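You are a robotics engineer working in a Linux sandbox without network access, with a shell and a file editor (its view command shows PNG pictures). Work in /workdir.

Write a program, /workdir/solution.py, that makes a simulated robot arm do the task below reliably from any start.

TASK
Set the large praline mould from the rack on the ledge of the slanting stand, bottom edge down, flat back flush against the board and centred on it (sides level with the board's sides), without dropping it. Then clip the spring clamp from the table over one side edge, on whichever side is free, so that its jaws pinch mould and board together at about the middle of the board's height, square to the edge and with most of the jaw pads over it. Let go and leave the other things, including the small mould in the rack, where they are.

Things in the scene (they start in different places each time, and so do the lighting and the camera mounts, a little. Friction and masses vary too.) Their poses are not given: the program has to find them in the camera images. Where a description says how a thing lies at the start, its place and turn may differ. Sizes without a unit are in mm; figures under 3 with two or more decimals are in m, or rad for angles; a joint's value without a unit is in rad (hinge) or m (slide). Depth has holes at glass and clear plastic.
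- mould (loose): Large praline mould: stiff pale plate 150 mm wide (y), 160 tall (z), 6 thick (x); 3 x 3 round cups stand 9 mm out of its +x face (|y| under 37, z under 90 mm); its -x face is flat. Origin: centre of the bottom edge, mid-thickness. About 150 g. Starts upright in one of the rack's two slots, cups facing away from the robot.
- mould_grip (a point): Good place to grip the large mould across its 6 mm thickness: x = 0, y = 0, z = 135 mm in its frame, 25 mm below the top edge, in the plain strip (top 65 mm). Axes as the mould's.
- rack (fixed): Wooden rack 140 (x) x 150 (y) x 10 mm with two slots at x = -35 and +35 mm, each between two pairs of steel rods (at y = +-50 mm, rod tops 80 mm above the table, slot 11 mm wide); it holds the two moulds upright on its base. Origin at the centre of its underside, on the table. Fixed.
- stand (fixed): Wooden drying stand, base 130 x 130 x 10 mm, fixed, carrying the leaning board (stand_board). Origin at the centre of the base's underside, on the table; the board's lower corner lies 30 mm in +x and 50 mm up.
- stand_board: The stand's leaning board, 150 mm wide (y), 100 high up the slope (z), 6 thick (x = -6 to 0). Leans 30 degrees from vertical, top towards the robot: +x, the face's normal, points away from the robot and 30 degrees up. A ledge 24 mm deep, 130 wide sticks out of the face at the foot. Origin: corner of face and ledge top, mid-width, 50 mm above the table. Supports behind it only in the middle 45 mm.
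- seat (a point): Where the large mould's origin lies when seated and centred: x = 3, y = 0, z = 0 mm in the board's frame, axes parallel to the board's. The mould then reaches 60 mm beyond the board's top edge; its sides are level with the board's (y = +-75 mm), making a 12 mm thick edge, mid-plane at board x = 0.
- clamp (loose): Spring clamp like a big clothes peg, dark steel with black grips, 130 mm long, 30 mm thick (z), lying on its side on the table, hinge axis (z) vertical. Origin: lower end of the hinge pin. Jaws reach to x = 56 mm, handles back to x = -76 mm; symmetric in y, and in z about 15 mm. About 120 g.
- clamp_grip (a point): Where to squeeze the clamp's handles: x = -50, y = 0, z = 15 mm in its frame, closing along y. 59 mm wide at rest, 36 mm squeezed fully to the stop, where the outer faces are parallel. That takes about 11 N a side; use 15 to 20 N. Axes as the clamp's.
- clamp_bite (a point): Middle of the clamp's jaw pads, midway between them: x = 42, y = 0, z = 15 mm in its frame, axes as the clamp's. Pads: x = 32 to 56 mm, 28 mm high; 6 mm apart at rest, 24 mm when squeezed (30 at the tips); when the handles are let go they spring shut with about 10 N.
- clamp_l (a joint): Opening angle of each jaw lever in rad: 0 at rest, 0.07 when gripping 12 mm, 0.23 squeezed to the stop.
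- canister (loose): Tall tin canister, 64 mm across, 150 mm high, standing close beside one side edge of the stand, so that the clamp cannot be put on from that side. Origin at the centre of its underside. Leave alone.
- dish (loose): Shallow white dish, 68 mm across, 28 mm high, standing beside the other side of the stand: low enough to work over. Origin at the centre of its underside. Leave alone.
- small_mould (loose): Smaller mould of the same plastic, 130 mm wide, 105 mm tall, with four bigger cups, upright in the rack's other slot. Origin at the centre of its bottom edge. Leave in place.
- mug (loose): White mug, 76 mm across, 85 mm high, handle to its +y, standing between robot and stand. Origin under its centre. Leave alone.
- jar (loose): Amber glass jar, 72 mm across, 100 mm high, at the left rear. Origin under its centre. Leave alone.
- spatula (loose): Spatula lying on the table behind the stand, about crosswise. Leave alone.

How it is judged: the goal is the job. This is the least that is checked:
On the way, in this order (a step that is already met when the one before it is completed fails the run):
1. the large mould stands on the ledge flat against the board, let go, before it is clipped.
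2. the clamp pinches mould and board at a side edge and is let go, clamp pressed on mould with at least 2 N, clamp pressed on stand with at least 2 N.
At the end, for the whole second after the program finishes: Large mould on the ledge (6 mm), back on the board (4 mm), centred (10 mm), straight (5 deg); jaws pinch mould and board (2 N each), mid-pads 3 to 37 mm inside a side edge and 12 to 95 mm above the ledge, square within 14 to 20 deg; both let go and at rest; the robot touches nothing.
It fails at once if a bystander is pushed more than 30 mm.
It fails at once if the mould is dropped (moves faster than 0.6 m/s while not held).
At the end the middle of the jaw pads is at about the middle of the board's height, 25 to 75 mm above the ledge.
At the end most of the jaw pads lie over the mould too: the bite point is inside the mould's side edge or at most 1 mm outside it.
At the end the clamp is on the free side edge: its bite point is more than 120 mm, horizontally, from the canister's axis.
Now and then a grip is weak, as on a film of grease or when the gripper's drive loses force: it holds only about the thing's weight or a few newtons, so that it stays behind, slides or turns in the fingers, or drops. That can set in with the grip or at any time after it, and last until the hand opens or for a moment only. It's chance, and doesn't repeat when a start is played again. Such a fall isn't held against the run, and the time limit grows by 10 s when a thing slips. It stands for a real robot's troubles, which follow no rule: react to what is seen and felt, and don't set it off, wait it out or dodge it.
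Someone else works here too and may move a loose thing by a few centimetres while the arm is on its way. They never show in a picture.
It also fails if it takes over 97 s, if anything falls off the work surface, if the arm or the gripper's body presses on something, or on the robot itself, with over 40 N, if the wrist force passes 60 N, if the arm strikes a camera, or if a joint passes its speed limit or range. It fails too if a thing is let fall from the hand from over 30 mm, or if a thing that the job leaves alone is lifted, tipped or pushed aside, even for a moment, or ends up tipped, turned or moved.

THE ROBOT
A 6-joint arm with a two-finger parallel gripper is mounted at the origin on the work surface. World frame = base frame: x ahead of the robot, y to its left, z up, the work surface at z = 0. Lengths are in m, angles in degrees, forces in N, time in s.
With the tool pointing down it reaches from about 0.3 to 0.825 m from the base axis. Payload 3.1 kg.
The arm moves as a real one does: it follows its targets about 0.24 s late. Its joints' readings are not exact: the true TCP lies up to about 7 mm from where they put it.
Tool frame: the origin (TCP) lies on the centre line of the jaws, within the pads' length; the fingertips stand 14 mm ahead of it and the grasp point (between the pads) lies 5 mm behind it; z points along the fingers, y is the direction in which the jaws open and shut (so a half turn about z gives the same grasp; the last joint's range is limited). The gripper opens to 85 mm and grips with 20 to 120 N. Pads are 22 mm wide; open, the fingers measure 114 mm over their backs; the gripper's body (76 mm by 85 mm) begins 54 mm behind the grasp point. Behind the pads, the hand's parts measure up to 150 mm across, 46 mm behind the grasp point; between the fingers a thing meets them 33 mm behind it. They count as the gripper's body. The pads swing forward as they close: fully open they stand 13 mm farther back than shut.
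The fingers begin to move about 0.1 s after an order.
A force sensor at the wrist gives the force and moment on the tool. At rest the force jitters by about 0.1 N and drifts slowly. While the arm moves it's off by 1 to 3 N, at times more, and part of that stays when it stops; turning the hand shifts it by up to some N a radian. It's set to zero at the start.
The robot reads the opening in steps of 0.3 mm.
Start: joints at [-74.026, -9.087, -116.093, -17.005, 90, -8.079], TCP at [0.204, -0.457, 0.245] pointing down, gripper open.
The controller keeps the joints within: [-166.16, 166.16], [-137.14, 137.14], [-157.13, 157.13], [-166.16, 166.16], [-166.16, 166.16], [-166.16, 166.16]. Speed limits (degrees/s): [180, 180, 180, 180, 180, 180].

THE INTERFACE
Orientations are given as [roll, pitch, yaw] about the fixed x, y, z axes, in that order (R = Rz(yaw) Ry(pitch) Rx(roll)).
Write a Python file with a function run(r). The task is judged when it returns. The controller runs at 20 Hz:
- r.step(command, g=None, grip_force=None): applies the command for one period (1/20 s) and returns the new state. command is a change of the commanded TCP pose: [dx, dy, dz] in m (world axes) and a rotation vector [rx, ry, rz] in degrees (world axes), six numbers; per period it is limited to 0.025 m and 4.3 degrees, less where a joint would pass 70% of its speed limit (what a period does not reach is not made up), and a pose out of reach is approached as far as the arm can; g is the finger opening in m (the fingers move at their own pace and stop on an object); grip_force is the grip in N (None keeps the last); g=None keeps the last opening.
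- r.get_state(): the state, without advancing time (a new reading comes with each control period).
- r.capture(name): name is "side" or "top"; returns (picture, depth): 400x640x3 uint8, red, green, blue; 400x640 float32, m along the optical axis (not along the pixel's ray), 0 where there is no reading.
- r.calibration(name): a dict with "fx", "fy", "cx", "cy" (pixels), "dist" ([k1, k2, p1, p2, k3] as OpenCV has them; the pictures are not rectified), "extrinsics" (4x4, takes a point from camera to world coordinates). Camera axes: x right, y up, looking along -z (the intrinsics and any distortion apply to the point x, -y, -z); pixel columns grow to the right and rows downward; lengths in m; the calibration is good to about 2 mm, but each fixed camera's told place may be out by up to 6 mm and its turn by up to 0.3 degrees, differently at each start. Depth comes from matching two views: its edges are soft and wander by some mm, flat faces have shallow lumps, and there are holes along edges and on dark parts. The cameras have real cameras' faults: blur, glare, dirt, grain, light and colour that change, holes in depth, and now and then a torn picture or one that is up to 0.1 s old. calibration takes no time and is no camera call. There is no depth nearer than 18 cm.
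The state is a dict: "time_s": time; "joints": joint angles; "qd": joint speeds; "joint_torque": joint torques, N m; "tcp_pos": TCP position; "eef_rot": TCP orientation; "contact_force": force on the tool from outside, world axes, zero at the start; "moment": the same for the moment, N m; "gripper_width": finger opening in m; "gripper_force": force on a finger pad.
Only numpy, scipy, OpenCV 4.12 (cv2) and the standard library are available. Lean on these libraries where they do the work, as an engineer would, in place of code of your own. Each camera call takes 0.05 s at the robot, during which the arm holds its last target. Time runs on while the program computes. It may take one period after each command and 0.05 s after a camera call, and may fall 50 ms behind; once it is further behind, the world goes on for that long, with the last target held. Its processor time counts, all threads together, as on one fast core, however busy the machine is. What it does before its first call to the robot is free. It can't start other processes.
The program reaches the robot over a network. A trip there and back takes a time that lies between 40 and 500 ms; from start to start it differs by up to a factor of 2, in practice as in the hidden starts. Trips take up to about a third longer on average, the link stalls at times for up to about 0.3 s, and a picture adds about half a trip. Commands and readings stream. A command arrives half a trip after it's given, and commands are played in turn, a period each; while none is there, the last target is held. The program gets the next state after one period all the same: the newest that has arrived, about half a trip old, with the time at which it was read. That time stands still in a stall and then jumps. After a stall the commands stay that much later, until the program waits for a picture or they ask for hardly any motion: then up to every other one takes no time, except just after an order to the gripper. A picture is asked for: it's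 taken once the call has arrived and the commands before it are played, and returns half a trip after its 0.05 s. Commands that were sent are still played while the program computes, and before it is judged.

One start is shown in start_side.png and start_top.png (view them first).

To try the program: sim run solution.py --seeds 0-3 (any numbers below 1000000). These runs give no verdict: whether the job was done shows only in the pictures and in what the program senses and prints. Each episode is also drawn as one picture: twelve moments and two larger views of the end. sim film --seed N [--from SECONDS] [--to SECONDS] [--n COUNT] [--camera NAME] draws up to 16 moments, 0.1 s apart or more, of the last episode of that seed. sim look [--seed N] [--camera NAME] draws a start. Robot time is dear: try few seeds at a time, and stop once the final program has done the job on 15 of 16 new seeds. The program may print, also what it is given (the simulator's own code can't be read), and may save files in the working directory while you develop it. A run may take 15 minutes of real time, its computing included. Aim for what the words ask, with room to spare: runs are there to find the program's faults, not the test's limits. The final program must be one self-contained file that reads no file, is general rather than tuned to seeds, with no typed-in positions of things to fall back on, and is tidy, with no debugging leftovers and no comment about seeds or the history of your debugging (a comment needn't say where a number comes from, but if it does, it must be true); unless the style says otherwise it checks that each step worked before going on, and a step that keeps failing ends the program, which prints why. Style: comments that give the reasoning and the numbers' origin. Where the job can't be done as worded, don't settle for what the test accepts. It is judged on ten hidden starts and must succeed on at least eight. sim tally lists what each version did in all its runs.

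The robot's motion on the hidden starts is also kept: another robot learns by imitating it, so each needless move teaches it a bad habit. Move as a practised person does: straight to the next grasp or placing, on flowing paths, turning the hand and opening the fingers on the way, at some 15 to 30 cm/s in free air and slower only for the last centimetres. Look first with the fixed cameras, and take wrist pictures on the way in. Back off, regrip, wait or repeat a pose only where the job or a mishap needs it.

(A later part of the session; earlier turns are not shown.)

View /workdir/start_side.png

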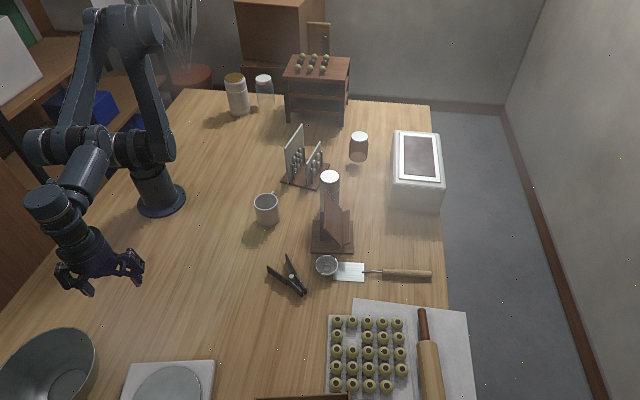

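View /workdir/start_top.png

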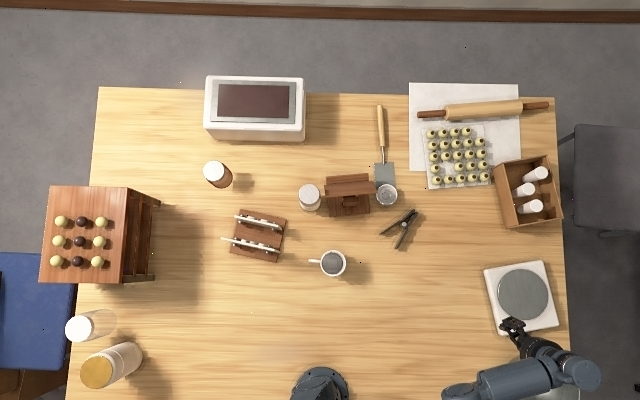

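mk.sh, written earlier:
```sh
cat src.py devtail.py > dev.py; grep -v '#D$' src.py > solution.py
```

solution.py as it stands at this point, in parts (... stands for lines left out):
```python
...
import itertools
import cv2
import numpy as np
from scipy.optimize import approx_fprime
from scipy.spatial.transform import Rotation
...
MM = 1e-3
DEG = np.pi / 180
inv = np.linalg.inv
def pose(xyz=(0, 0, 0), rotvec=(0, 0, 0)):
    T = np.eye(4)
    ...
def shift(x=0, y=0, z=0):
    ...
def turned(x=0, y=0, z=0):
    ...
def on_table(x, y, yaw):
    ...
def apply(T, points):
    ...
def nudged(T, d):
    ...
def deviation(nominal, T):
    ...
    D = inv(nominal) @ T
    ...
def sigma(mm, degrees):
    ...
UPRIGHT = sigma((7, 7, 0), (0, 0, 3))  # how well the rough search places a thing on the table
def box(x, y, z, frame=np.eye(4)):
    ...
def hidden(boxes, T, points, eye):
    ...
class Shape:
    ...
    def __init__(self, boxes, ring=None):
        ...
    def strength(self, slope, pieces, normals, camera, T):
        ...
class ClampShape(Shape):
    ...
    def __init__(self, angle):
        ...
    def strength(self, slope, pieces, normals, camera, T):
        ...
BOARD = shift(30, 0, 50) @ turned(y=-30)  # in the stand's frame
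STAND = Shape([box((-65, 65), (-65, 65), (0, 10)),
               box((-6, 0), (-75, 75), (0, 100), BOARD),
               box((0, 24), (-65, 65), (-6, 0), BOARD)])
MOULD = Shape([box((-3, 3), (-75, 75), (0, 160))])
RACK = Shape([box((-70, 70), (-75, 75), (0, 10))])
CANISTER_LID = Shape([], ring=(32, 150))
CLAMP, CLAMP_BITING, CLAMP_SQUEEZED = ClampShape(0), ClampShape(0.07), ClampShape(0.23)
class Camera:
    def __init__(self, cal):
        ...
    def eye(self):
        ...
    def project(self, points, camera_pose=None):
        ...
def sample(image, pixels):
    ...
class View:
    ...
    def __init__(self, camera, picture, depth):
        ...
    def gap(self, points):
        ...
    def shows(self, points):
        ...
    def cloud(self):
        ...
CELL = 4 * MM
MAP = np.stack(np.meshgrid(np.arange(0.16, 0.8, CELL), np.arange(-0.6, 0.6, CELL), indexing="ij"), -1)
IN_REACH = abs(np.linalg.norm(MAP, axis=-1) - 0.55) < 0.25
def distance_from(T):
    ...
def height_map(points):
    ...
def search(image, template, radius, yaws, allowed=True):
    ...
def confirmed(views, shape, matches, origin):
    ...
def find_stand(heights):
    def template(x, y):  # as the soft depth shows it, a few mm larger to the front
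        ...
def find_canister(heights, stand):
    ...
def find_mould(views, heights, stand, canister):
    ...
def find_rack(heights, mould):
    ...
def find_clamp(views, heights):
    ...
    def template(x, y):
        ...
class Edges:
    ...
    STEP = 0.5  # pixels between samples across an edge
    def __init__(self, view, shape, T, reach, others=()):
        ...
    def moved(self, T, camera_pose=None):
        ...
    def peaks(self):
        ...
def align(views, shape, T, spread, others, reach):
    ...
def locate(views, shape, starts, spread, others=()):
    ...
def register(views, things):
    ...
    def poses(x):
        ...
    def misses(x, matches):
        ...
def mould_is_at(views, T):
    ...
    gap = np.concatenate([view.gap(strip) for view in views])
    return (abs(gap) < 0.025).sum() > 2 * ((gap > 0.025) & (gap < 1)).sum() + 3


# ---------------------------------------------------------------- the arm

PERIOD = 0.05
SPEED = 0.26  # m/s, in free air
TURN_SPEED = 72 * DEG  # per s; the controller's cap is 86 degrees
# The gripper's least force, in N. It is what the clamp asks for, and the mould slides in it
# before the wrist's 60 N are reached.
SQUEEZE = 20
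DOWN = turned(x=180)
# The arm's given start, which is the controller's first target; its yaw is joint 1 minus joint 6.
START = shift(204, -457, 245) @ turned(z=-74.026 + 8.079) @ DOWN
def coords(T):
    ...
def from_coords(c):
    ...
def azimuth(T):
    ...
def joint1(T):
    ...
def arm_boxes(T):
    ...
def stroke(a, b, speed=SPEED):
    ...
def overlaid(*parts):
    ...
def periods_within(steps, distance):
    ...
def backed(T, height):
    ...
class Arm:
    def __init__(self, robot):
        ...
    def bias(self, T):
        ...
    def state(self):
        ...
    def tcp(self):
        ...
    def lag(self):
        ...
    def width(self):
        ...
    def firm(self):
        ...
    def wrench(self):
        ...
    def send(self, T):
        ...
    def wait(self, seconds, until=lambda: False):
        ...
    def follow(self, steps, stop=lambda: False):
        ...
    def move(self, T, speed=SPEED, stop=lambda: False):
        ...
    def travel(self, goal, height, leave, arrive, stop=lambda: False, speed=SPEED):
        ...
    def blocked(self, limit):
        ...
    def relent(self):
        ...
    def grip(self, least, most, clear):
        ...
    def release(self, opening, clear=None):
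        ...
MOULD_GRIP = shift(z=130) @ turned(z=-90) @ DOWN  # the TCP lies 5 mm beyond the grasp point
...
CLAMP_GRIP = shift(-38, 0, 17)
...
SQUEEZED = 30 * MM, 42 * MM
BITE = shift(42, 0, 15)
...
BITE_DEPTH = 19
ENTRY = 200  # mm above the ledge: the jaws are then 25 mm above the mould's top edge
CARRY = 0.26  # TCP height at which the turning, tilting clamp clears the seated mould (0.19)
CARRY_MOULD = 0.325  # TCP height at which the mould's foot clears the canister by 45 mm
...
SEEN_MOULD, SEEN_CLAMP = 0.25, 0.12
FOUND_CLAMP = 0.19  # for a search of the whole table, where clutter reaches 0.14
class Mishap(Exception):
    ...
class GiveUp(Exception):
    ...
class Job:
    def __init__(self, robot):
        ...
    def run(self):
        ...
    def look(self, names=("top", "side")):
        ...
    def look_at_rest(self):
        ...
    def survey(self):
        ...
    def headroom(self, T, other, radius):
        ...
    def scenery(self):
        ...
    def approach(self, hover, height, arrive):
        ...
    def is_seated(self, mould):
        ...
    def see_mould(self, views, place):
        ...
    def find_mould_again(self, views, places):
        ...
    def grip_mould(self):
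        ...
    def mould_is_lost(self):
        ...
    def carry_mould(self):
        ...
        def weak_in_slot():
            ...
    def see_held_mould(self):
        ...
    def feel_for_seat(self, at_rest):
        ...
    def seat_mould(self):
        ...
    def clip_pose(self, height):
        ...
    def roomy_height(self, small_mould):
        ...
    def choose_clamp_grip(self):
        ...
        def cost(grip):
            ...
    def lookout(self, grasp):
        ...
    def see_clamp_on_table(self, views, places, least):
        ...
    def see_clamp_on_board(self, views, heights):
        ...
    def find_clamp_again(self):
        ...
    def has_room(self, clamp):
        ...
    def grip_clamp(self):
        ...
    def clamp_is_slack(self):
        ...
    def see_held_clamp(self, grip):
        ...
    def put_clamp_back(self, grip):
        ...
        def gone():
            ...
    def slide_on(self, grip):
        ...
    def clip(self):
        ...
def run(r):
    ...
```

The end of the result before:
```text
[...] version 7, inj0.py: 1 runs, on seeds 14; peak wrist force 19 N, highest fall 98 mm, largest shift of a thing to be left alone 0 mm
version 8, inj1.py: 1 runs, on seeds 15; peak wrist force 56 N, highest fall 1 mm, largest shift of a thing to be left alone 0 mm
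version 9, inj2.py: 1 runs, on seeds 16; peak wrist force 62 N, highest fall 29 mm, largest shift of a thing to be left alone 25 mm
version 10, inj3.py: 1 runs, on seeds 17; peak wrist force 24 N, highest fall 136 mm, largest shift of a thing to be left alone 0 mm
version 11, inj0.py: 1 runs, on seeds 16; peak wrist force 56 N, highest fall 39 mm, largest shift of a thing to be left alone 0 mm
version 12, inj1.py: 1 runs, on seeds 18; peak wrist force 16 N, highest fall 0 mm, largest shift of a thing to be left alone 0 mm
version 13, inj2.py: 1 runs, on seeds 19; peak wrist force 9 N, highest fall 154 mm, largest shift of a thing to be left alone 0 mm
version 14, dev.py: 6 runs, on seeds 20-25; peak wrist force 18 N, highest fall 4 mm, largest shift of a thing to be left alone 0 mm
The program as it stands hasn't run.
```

```bash
cd /workdir && sed -i 's|^SPEED = 0.26  # m/s, in free air|SPEED = 0.24  # m/s in free air; where two strokes overlap they add up to about 0.3|' src.py && sh mk.sh && grep -n "^SPEED\|note(\|#D" solution.py; python -m pyflakes solution.py 2>&1 | head; sim run solution.py --seeds 100-105
```

```text
458:SPEED = 0.24  # m/s in free air; where two strokes overlap they add up to about 0.3
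seed 100: ran (46.66 s, 0.88 s of it while the program computed)
  peaks (forces smoothed over 0.04 s; joint_speed as a share of its limit): {'wrist_N': 35.09, 'joint_speed': 0.62}
  printed:
    Mishap: the clamp slipped in the fingers
    Clipped 16 mm inside the edge and 54 mm above the ledge, 1 degrees off square.
seed 101: ran (25.86 s, 0.62 s of it while the program computed)
  peaks (forces smoothed over 0.04 s; joint_speed as a share of its limit): {'wrist_N': 21.69, 'joint_speed': 0.45}
  printed:
    Clipped 14 mm inside the edge and 37 mm above the ledge, 10 degrees off square.
seed 102: ran (26.47 s, 0.62 s of it while the program computed)
  peaks (forces smoothed over 0.04 s; joint_speed as a share of its limit): {'wrist_N': 12.58, 'joint_speed': 0.4}; upsets: ['clamp was moved 26 mm at 14.9 s']
  printed:
    Clipped 15 mm inside the edge and 48 mm above the ledge, 1 degrees off square.
seed 103: ran (24.02 s, 0.61 s of it while the program computed)
  peaks (forces smoothed over 0.04 s; joint_speed as a share of its limit): {'wrist_N': 21.96, 'joint_speed': 0.46}; upsets: ['clamp was moved 18 mm at 12.4 s']
  printed:
    Clipped 19 mm inside the edge and 49 mm above the ledge, 1 degrees off square.
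seed 104: ran (24.89 s, 0.55 s of it while the program computed)
  peaks (forces smoothed over 0.04 s; joint_speed as a share of its limit): {'wrist_N': 20.17, 'joint_speed': 0.52}
  printed:
    Clipped 16 mm inside the edge and 44 mm above the ledge, 4 degrees off square.
seed 105: ran (25.73 s, 0.49 s of it while the program computed)
  peaks (forces smoothed over 0.04 s; joint_speed as a share of its limit): {'wrist_N': 15.73, 'joint_speed': 0.37}; upsets: ['clamp was moved 29 mm at 13.6 s']
  printed:
    Clipped 14 mm inside the edge and 47 mm above the ledge, 3 degrees off square.
seed 100 drawn, picture: /workdir/pics/film_55_100.png
seed 101 drawn, picture: /workdir/pics/film_55_101.png
seed 102 drawn, picture: /workdir/pics/film_55_102.png
seed 103 drawn, picture: /workdir/pics/film_55_103.png
seed 104 drawn, picture: /workdir/pics/film_55_104.png
seed 105 drawn, picture: /workdir/pics/film_55_105.png
6 run
```

View /workdir/pics/film_55_100.png

View /workdir/pics/film_55_101.png

```bash
cd /workdir && sim tally | tail -3
```

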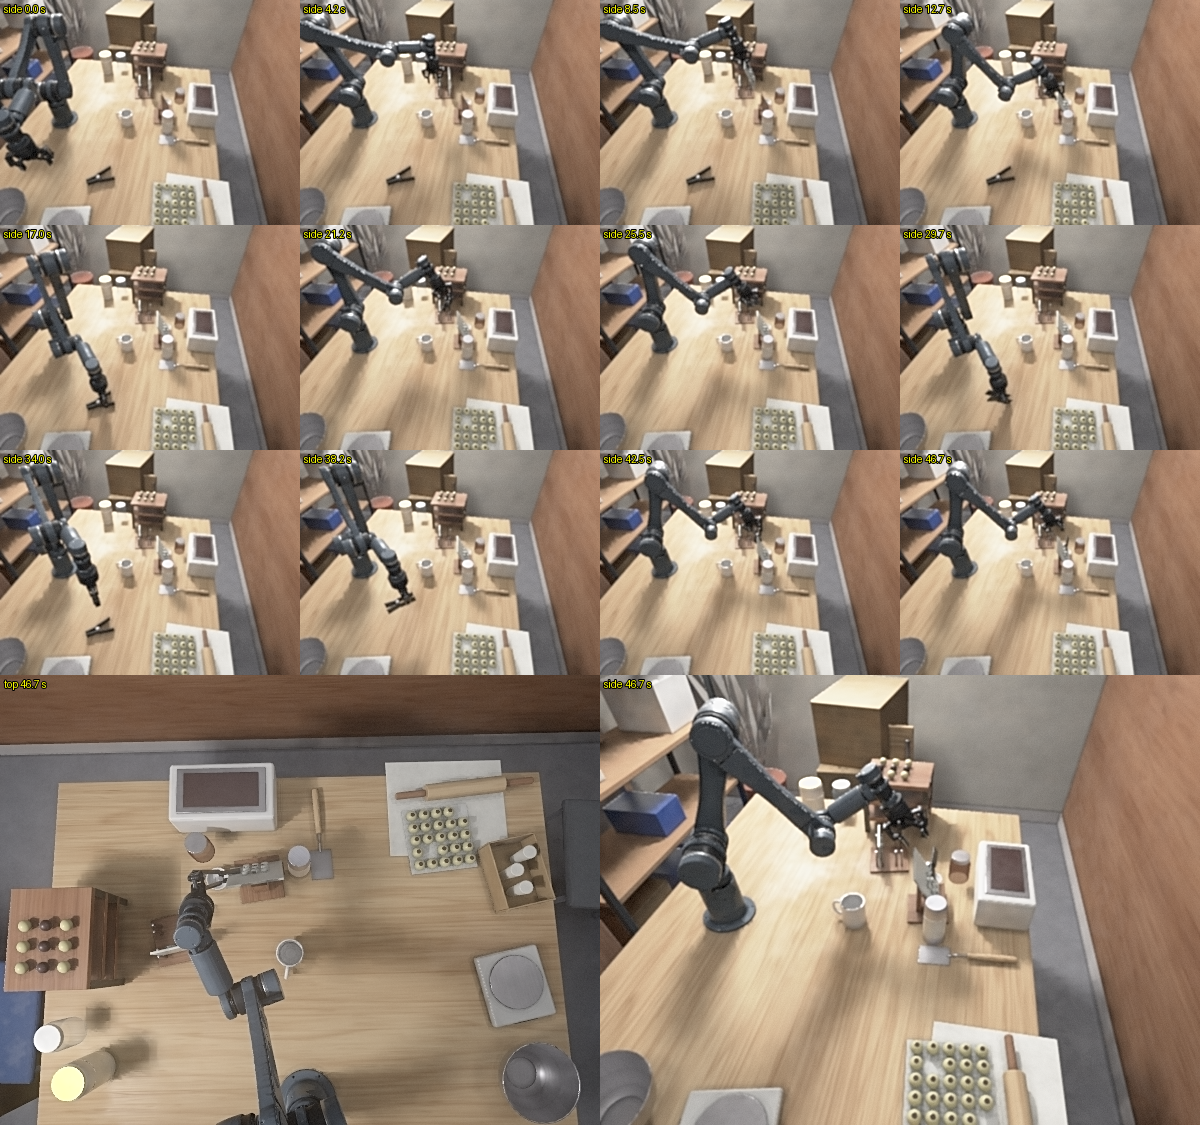

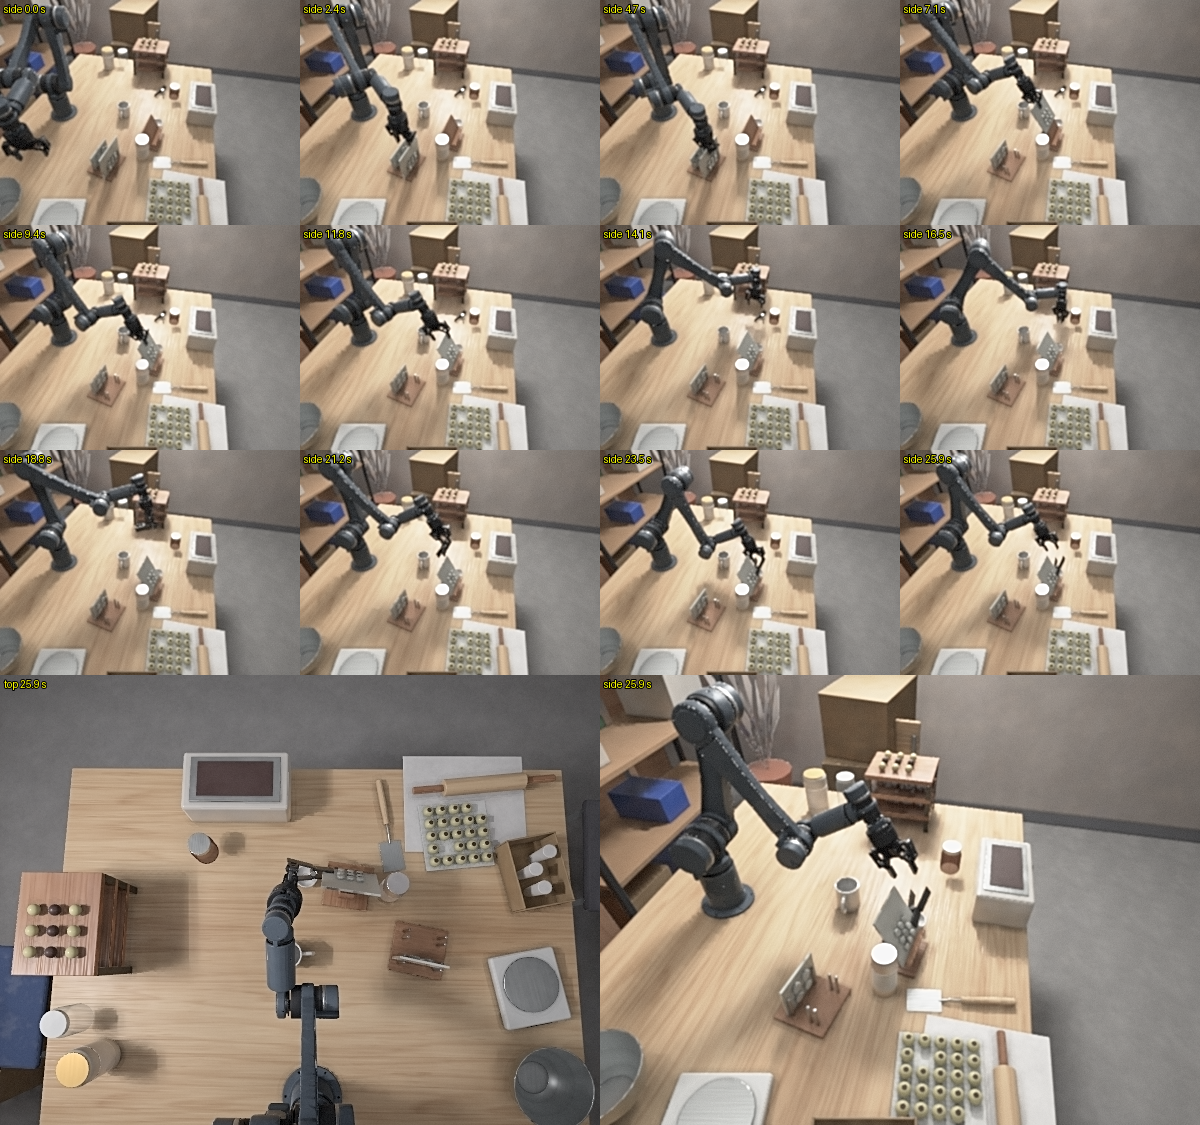

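```text
version 13, inj2.py: 1 runs, on seeds 19; peak wrist force 9 N, highest fall 154 mm, largest shift of a thing to be left alone 0 mm
version 14, dev.py: 6 runs, on seeds 20-25; peak wrist force 18 N, highest fall 4 mm, largest shift of a thing to be left alone 0 mm
version 15, solution.py as it stands: 6 runs, on seeds 100-105; peak wrist force 35 N, highest fall 18 mm, largest shift of a thing to be left alone 9 mm
```

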